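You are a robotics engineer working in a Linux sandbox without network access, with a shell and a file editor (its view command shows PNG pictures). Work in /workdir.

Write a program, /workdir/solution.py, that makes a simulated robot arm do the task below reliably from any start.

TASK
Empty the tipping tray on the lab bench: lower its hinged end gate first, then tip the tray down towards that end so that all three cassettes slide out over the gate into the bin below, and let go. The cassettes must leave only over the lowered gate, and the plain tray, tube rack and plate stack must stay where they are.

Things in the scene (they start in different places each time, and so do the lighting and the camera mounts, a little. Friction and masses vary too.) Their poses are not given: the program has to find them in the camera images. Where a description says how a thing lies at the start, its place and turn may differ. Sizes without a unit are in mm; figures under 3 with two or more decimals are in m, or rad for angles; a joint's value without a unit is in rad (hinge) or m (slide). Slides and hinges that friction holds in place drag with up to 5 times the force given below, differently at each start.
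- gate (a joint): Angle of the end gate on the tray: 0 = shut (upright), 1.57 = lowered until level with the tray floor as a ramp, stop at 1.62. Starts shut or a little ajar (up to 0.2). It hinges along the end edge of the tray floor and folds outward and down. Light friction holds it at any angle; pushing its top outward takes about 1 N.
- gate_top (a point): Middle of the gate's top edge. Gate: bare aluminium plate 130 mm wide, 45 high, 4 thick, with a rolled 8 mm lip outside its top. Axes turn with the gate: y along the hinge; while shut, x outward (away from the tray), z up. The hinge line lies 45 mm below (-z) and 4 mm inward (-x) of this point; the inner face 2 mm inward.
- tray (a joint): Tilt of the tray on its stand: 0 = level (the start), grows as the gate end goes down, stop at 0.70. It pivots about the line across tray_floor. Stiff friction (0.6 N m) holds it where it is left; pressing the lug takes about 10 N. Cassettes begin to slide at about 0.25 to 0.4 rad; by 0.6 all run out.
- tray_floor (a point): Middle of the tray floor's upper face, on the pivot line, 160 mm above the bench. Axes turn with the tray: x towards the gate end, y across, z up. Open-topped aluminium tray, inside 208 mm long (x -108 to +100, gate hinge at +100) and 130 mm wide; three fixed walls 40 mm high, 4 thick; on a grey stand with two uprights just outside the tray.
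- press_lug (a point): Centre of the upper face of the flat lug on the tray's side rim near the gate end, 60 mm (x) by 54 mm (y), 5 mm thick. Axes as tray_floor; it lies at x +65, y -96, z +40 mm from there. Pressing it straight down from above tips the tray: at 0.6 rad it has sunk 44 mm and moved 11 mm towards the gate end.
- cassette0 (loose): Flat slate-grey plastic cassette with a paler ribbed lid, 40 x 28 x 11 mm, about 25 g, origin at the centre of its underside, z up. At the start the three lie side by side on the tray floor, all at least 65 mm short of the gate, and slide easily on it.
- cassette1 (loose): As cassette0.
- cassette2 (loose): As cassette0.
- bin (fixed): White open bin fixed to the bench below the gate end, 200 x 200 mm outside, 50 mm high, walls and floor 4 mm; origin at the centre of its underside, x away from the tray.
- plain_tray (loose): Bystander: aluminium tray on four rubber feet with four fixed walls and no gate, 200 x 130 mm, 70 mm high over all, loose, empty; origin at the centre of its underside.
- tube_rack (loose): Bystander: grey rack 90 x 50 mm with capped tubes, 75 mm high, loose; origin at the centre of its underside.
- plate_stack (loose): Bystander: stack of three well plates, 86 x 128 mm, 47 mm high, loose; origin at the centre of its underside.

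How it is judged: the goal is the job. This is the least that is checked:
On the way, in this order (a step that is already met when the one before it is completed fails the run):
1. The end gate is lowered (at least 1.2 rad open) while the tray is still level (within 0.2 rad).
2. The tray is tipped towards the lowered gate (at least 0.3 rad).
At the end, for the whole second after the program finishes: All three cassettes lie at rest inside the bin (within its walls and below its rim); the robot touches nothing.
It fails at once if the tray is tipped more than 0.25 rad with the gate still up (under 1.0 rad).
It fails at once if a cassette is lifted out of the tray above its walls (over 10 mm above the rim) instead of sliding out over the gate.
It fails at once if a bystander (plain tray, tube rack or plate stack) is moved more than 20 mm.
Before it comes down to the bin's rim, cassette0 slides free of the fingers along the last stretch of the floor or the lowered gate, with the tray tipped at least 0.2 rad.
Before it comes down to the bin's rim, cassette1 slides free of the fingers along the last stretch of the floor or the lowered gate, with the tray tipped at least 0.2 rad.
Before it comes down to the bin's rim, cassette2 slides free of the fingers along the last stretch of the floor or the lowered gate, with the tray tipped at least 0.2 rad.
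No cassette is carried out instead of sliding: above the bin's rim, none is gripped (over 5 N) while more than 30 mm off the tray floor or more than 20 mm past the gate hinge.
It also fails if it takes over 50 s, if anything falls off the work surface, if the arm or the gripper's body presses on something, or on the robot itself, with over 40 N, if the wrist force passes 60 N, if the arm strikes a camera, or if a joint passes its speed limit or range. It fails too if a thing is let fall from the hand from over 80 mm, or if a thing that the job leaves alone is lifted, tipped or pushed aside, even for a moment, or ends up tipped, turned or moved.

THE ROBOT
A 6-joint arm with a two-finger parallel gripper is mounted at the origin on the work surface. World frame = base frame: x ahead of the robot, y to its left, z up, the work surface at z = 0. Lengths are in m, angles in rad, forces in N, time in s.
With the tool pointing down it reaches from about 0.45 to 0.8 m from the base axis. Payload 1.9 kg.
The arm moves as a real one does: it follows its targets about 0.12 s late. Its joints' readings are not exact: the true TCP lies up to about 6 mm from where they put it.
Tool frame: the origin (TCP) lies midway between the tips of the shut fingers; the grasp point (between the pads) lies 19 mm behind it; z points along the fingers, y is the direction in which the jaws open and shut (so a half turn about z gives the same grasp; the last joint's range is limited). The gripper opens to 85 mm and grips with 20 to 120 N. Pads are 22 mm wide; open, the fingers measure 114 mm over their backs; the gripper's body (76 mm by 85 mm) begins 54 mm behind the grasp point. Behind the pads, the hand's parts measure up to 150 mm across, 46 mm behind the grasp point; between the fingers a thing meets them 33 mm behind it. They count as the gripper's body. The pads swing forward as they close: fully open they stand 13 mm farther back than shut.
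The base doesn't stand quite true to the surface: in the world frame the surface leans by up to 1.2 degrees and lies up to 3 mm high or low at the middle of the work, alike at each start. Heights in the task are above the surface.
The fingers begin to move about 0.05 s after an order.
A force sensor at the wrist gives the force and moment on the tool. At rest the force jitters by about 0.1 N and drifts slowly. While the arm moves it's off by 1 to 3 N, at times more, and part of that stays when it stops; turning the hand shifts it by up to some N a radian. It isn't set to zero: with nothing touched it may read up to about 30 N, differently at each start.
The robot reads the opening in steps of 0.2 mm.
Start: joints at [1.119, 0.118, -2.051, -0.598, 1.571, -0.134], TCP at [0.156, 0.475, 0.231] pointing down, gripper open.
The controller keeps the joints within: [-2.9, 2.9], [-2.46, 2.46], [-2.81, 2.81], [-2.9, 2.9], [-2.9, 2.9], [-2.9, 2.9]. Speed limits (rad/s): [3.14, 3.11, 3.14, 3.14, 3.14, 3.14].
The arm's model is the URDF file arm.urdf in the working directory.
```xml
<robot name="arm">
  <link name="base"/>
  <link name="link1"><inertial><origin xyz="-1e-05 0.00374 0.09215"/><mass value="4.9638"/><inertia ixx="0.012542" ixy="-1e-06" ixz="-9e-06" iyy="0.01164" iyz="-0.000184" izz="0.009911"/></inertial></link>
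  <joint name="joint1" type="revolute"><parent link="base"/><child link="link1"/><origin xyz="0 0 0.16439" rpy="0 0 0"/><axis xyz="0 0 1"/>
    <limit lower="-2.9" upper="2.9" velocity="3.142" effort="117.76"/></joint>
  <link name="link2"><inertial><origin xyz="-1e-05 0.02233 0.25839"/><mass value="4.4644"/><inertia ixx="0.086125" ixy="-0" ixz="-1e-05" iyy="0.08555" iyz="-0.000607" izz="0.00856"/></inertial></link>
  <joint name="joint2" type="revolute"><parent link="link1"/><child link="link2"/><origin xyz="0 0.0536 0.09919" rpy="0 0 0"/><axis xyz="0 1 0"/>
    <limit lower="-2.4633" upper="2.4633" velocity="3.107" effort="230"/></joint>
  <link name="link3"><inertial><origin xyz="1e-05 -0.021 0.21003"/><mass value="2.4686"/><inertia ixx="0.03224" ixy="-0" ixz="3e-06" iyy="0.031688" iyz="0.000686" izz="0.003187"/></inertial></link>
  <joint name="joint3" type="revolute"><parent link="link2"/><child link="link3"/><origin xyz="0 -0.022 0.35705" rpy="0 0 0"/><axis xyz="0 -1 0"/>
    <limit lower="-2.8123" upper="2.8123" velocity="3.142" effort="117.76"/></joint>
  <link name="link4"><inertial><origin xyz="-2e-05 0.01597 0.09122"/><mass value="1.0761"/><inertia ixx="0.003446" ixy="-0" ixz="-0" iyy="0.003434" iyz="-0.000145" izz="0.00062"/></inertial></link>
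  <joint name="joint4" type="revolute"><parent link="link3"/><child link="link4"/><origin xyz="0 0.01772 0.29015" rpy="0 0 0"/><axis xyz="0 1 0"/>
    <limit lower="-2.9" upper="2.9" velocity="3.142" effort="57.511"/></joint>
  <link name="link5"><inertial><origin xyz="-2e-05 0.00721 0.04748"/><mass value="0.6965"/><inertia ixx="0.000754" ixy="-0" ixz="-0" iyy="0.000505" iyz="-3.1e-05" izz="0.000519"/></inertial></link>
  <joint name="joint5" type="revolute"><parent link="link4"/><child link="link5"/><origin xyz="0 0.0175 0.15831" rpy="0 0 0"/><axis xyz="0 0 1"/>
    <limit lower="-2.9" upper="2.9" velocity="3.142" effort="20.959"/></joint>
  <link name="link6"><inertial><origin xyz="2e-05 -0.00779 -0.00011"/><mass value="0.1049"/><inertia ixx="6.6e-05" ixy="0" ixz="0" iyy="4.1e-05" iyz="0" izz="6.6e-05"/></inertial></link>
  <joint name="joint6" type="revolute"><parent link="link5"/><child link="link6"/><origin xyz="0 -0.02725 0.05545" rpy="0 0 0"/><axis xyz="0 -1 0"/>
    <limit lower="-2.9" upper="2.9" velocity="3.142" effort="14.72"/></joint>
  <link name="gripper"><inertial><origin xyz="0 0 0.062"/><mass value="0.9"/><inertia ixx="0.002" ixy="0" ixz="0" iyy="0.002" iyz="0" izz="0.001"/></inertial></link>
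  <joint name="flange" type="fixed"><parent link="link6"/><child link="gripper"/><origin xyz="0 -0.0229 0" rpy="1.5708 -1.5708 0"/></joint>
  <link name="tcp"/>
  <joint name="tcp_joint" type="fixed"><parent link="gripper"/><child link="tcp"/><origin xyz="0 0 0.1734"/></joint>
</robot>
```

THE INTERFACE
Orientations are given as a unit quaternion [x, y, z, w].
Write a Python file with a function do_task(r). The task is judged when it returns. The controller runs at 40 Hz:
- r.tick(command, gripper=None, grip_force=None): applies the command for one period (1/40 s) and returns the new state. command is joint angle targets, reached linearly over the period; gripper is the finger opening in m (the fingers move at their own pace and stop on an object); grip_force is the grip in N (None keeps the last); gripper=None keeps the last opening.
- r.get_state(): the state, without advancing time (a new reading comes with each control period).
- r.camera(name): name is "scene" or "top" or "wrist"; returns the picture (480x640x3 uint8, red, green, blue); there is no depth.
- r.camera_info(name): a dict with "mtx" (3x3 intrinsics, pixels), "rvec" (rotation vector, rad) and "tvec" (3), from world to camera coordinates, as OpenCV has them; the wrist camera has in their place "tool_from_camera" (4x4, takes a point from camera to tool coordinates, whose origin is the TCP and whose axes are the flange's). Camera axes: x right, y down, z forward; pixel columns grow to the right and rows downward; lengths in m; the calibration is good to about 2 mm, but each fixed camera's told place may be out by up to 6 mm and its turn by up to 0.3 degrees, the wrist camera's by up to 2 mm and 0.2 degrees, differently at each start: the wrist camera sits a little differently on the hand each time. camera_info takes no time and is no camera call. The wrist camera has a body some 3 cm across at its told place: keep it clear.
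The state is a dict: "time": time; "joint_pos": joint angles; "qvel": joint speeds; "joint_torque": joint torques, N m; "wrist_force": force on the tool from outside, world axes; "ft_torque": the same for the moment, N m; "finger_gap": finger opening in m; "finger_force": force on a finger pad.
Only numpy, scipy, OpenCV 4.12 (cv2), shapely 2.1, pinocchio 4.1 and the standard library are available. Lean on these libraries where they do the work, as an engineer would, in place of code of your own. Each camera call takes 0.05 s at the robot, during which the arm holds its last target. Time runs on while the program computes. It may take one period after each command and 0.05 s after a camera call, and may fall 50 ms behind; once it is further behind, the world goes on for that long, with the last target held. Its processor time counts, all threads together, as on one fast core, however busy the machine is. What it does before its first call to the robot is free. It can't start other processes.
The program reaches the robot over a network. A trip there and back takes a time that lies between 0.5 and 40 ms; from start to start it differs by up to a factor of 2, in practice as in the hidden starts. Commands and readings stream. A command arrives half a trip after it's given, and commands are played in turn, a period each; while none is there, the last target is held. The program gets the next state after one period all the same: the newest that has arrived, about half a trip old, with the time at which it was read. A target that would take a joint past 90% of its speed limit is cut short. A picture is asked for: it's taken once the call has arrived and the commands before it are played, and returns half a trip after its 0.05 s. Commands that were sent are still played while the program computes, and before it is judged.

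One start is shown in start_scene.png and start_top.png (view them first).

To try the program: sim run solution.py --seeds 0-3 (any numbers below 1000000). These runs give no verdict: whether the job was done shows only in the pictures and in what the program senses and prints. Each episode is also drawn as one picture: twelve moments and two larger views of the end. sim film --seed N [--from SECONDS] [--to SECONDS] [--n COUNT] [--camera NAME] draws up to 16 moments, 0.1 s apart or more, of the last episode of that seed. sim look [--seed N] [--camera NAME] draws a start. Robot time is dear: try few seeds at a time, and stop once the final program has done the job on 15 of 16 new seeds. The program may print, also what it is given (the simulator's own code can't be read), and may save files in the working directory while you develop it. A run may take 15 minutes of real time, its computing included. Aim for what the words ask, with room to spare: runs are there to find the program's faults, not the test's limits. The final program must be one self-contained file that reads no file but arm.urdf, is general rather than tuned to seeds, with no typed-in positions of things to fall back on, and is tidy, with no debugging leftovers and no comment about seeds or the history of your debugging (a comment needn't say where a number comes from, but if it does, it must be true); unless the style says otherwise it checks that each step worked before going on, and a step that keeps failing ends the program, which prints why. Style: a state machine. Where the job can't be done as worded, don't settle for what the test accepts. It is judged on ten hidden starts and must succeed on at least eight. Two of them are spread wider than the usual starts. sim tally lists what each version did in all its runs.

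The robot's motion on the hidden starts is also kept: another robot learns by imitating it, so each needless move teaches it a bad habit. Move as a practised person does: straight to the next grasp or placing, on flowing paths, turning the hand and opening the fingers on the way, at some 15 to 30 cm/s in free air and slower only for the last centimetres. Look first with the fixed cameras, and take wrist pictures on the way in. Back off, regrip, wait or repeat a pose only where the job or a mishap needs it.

View /workdir/start_scene.png

View /workdir/start_top.png

```bash
cd /workdir; ls -la; sim --help; sim run --help; sim look --help; sim film --help; nproc; python3 -V
```

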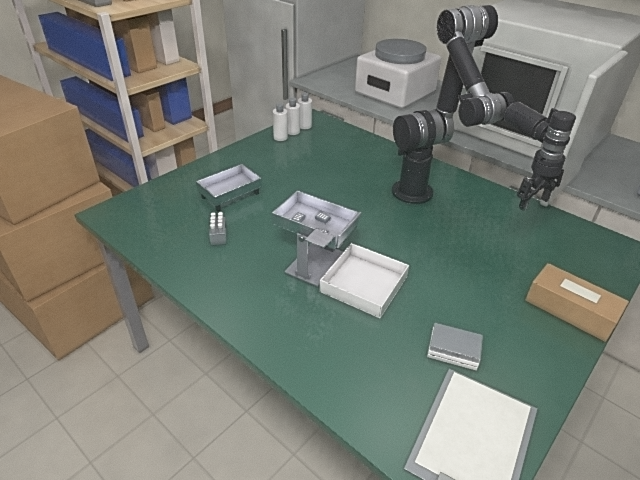

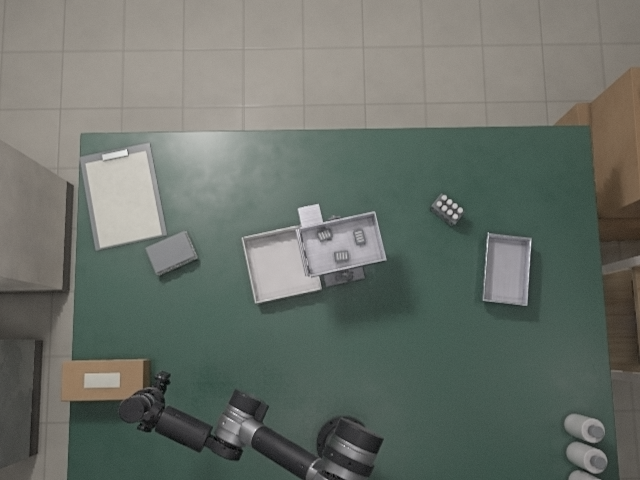

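```text
total 800
drwxr-xr-x  3 agent agent   4096 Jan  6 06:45 .
drwxr-xr-x 23 root  root    4096 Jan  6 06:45 ..
-rw-r--r--  1 agent agent   3038 Jan  1  1970 arm.urdf
drwxr-xr-x  2 agent agent   4096 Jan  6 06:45 pics
-rw-r--r--  1 agent agent 442743 Jan  1  1970 start_scene.png
-rw-r--r--  1 agent agent 356077 Jan  1  1970 start_top.png
usage: sim [-h] {run,look,film,tally} ...

positional arguments:
  {run,look,film,tally}

options:
  -h, --help            show this help message and exit
usage: sim run [-h] [--seeds SEEDS] [--film] program

positional arguments:
  program

options:
  -h, --help     show this help message and exit
  --seeds SEEDS
  --film
usage: sim look [-h] [--seed SEED] [--camera CAMERA]

options:
  -h, --help       show this help message and exit
  --seed SEED
  --camera CAMERA
usage: sim film [-h] [--seed SEED] [--from START] [--to STOP] [--n N]
                [--camera CAMERA]

options:
  -h, --help       show this help message and exit
  --seed SEED
  --from START
  --to STOP
  --n N
  --camera CAMERA
4
Python 3.13.15
```

```bash
cd /workdir; for s in 0 1 2 3 4 5 6 7; do sim look --seed $s --camera top; sim look --seed $s --camera scene; done; sim look --seed 0 --camera wrist; ls pics; sim tally
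```

```text
picture: /workdir/pics/look_1.png
picture: /workdir/pics/look_2.png
picture: /workdir/pics/look_3.png
picture: /workdir/pics/look_4.png
picture: /workdir/pics/look_5.png
picture: /workdir/pics/look_6.png
picture: /workdir/pics/look_7.png
picture: /workdir/pics/look_8.png
picture: /workdir/pics/look_9.png
picture: /workdir/pics/look_10.png
picture: /workdir/pics/look_11.png
picture: /workdir/pics/look_12.png
picture: /workdir/pics/look_13.png
picture: /workdir/pics/look_14.png
picture: /workdir/pics/look_15.png
picture: /workdir/pics/look_16.png
picture: /workdir/pics/look_17.png
look_1.png
look_10.png
look_11.png
look_12.png
look_13.png
look_14.png
look_15.png
look_16.png
look_17.png
look_2.png
look_3.png
look_4.png
look_5.png
look_6.png
look_7.png
look_8.png
look_9.png
no runs yet
```

```bash
cd /workdir; python3 -c "
import cv2,numpy as np
for n,o in(('top',1),('scene',2)):
    ims=[cv2.imread(f'pics/look_{o+2*i}.png') for i in range(8)]
    print(ims[0].shape)
    cv2.imwrite(f'pics/m_{n}.png',np.vstack([np.hstack(ims[i*3:i*3+3] if i<2 else ims[6:]+[cv2.imread('pics/look_17.png')]) for i in range(3)]))
"
```

View /workdir/pics/m_top.png

View /workdir/pics/m_scene.png

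```text
(480, 640, 3)
(480, 640, 3)
```

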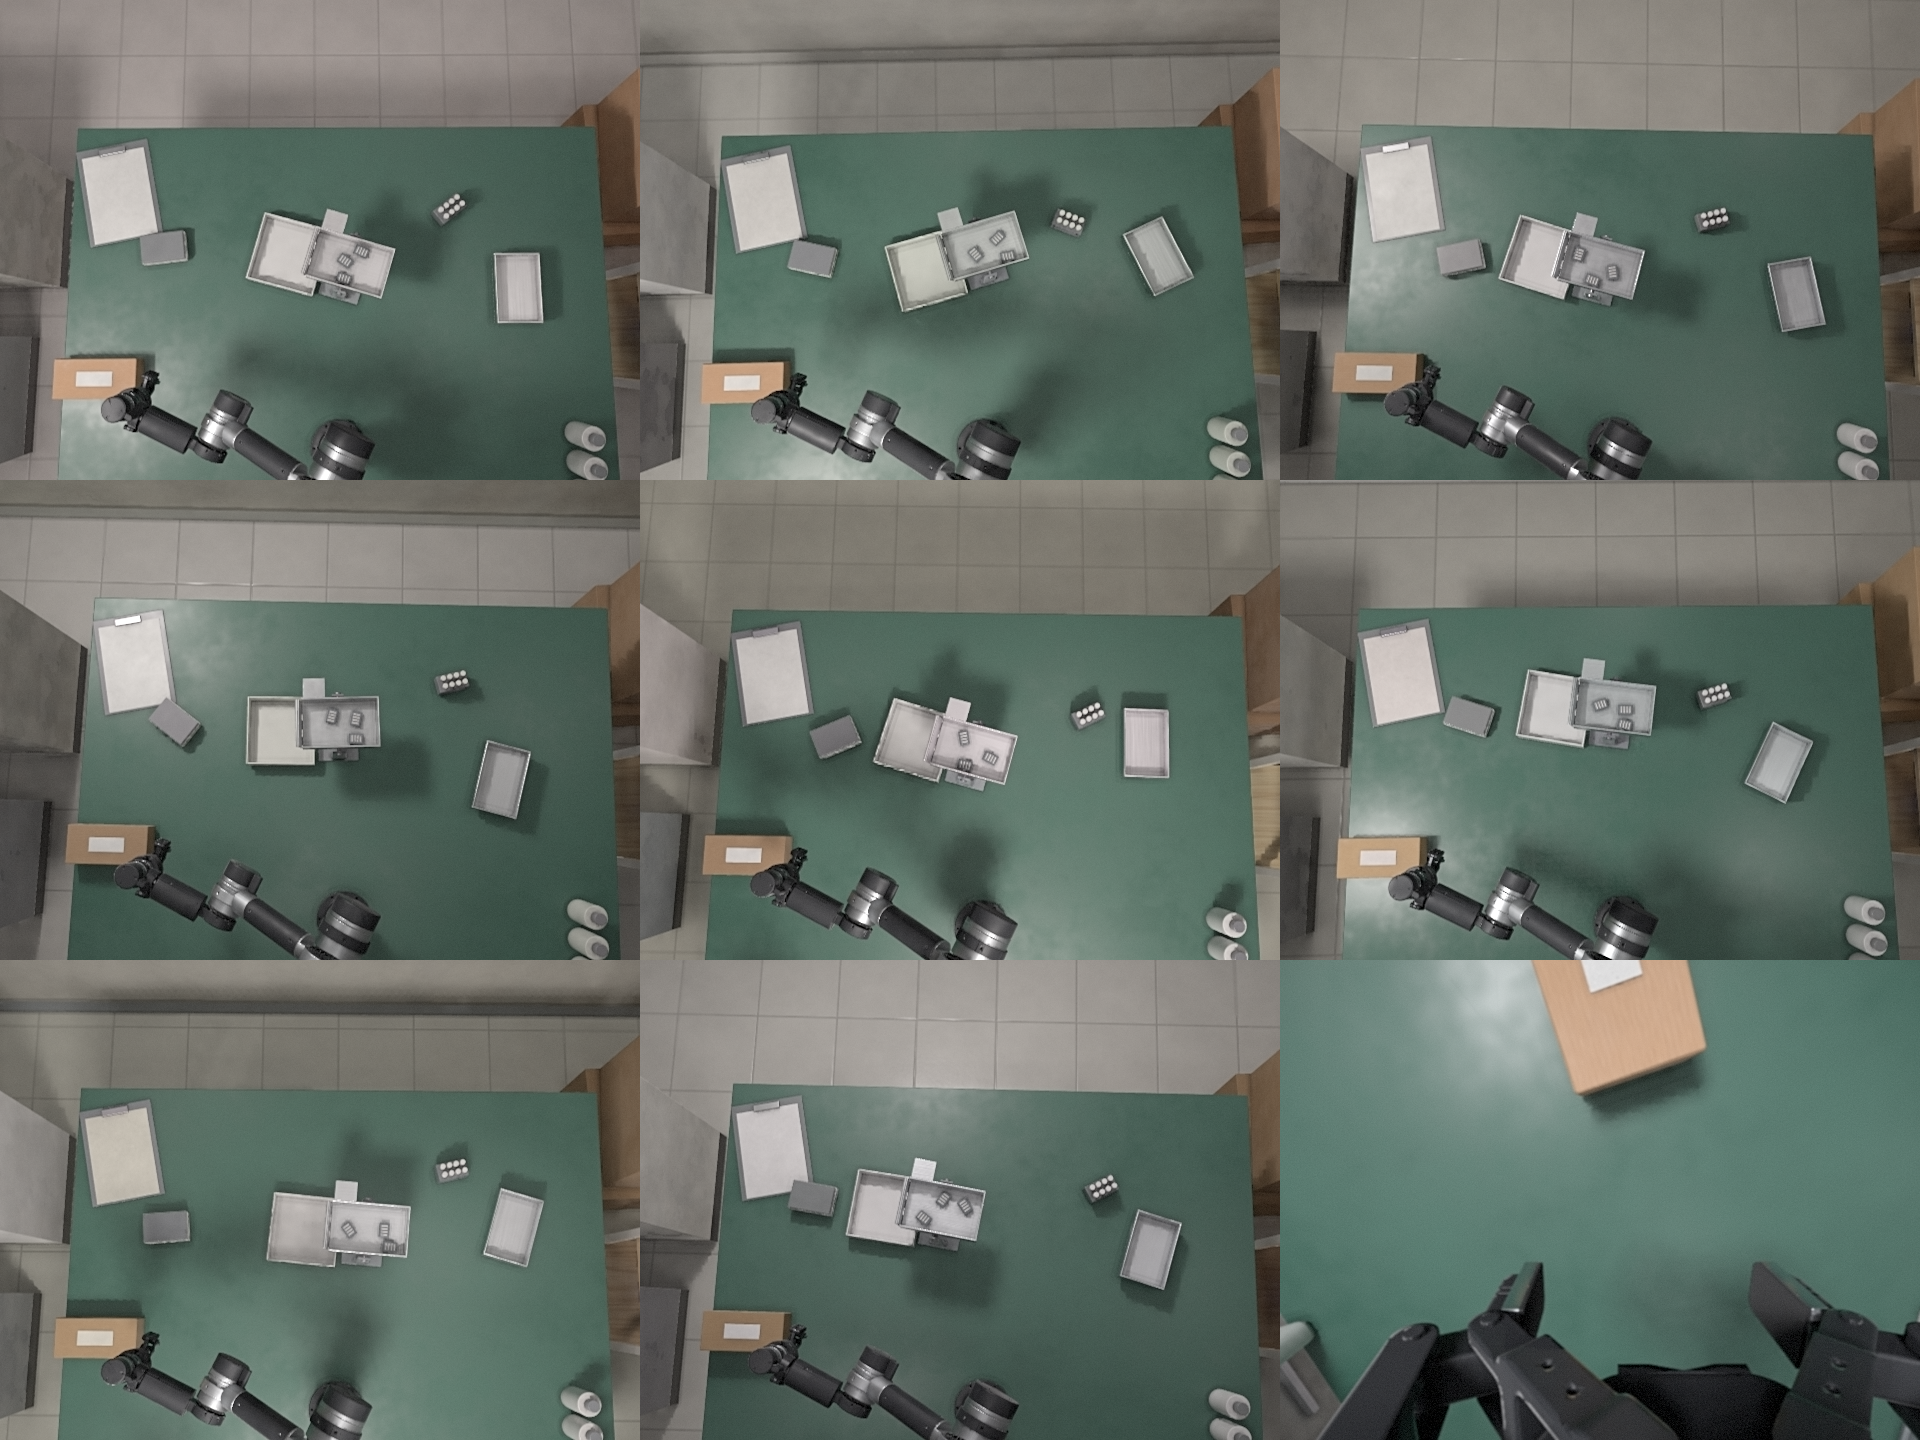

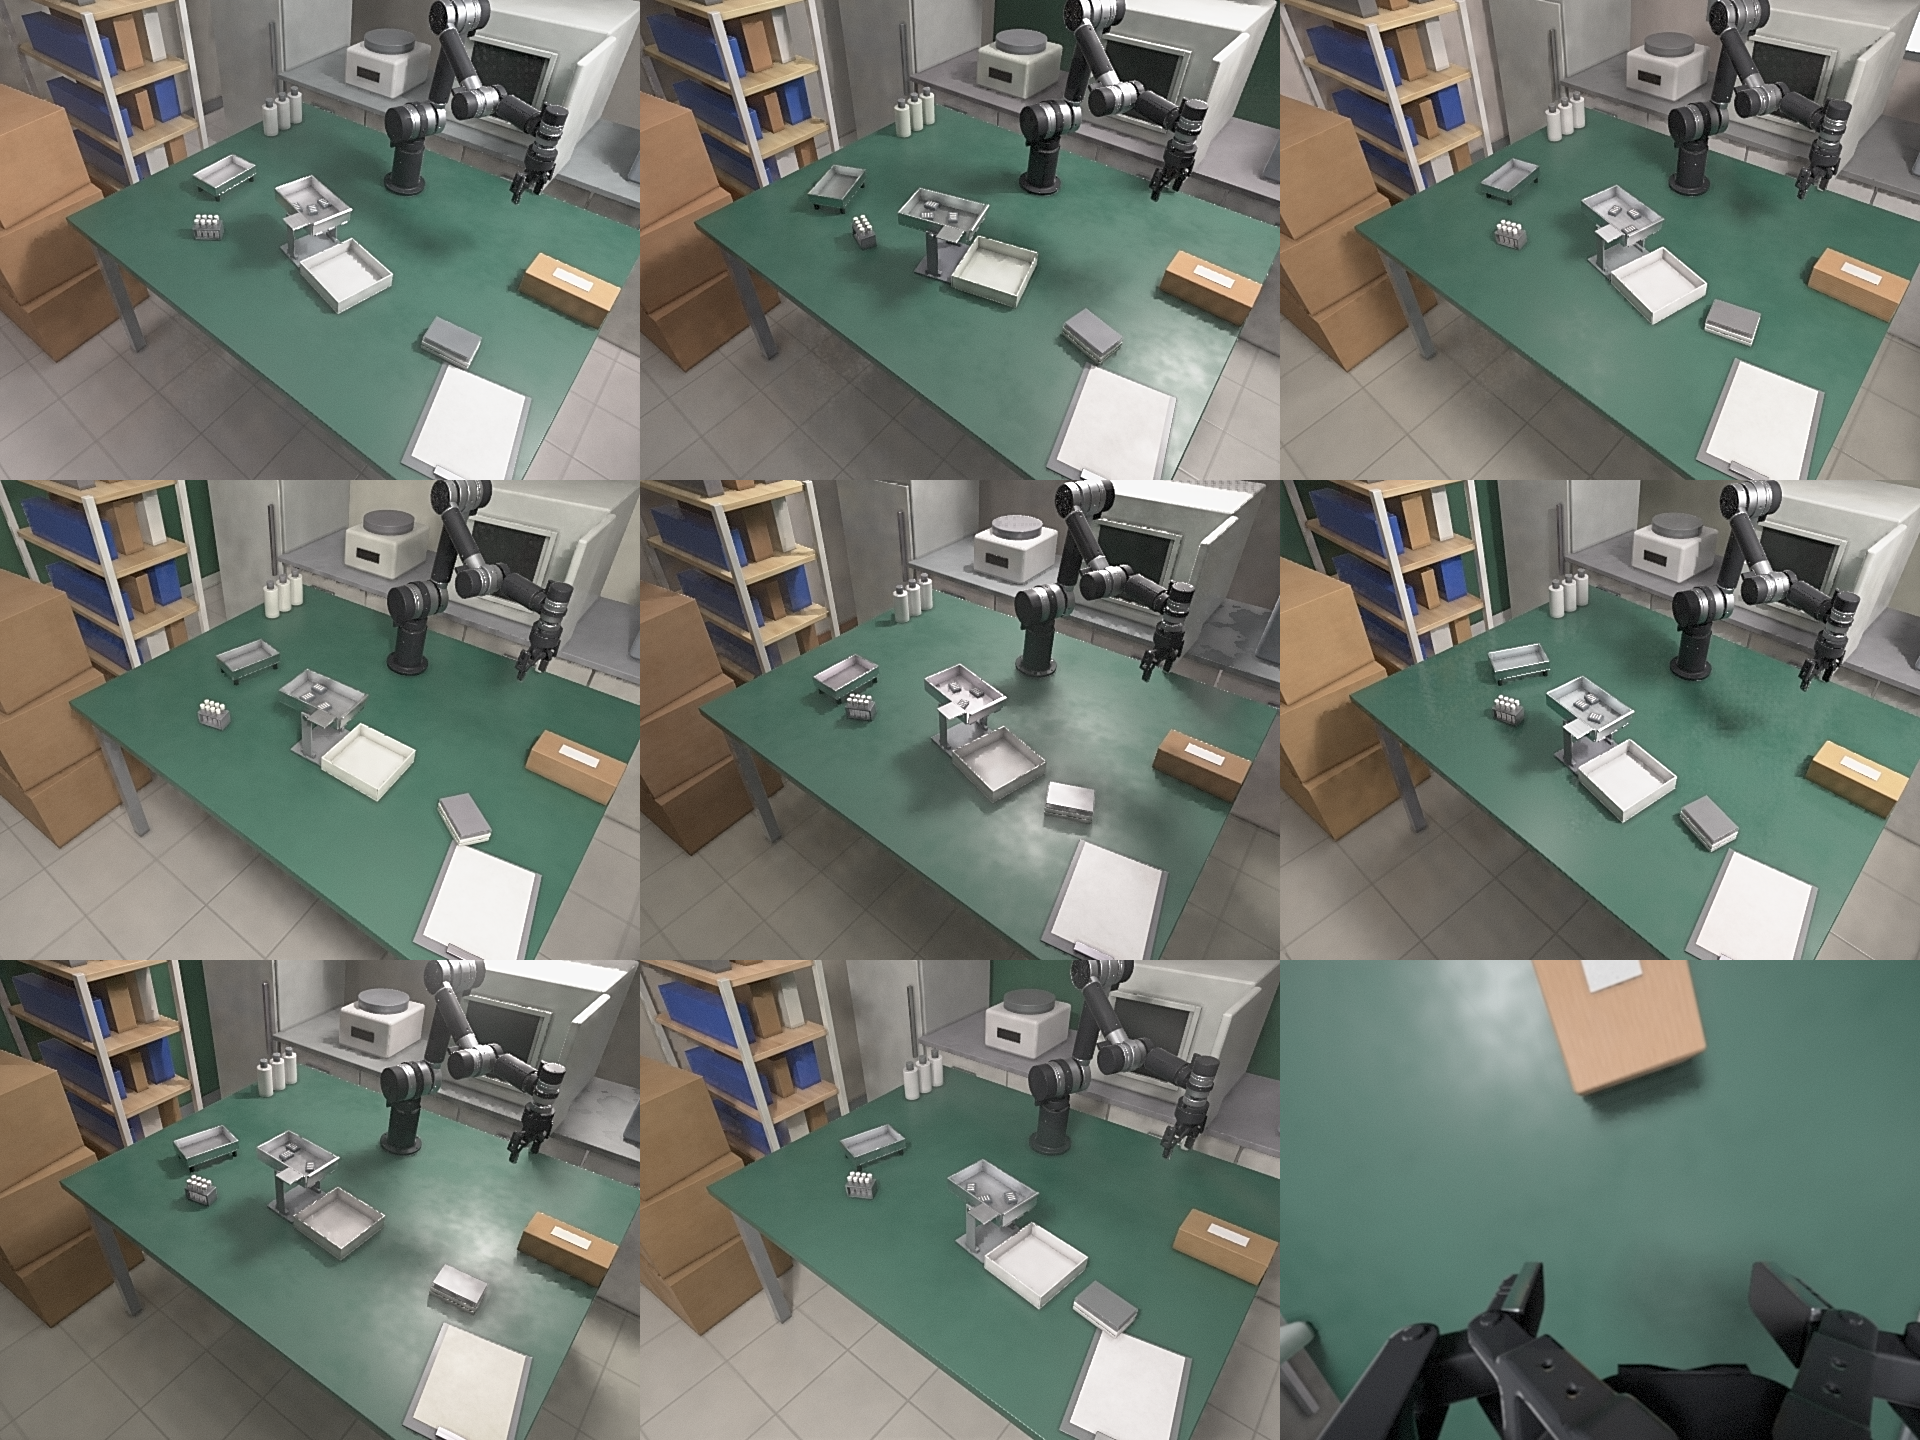

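```bash
cd /workdir; mkdir -p dev data; cat > dev/grab.py <<'E'
import pickle, time, numpy as np
def do_task(r):
    d={n:(r.camera(n),r.camera_info(n)) for n in('top','scene','wrist')}
    d['state']=r.get_state()
    print(d['state'])
    for n in('top','scene','wrist'): print(n,d[n][1])
    pickle.dump(d,open('data/grab_%d.pkl'%time.time_ns(),'wb'))
E
sim run dev/grab.py --seeds 0; ls data; cat arm.urdf | head -5
```

```text
seed 0: ran (1.59 s, 0.1 s of it while the program computed)
  peaks (forces smoothed over 0.04 s; joint_speed as a share of its limit): {'wrist_N': 0.01, 'joint_speed': 0.0}
  printed:
    {'time': 0.2833, 'joint_pos': array([ 1.11899434,  0.11821233, -2.05138795, -0.59756376,  1.57080155,
           -0.13400201]), 'qvel': array([-0.00015009,  0.00063149, -0.0019072 , -0.00181419,  0.00143969,
           -0.00200409]), 'joint_torque': array([ 9.92317127e-02, -1.88811955e+01,  1.50482279e+01, -4.38249466e+00,
           -5.38341003e-03, -3.14659944e-02]), 'wrist_force': array([  4.46634167,   8.34744186, -14.24504153]), 'ft_torque': array([ 0.2191668 , -0.26292451, -0.10107951]), 'finger_force': 0.0, 'finger_gap': 0.08537700000000001}
    top {'mtx': array([[649.10292607,   0.        , 327.28863743],
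           [  0.        , 649.10292607, 242.01466924],
           [  0.        ,   0.        ,   1.        ]]), 'rvec': array([ 2.11918474, -2.13774354,  0.15521685]), 'tvec': array([0.03510379, 0.59008661, 1.84873036])}
    scene {'mtx': array([[487.50441116,   0.        , 317.53409666],
           [  0.        , 487.50441116, 236.44484863],
           [  0.        ,   0.        ,   1.        ]]), 'rvec': array([ 1.07213299,  2.33853355, -1.04935658]), 'tvec': array([ 0.32510278, -0.20012054,  1.8817035 ])}
    wrist {'mtx': array([[344.04860843,   0.        , 319.90914426],
           [  0.        , 344.04860843, 244.38061211],
           [  0.        ,   0.        ,   1.        ]]), 'tool_from_camera': array([[ 1.33107554e-05, -9.63363501e-01, -2.68199113e-01,
             6.92518773e-02],
           [ 9.99999567e-01, -2.36801974e-04,  9.00215985e-04,
            -1.84874558e-02],
           [-9.30745302e-04, -2.68199009e-01,  9.63363081e-01,
            -1.43518806e-01],
           [ 0.00000000e+00,  0.00000000e+00,  0.00000000e+00,
             1.00000000e+00]])}
1 run
grab_1799218097457673687.pkl
<robot name="arm">
  <link name="base"/>
  <link name="link1"><inertial><origin xyz="-1e-05 0.00374 0.09215"/><mass value="4.9638"/><inertia ixx="0.012542" ixy="-1e-06" ixz="-9e-06" iyy="0.01164" iyz="-0.000184" izz="0.009911"/></inertial></link>
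  <joint name="joint1" type="revolute"><parent link="base"/><child link="link1"/><origin xyz="0 0 0.16439" rpy="0 0 0"/><axis xyz="0 0 1"/>
    <limit lower="-2.9" upper="2.9" velocity="3.142" effort="117.76"/></joint>
```

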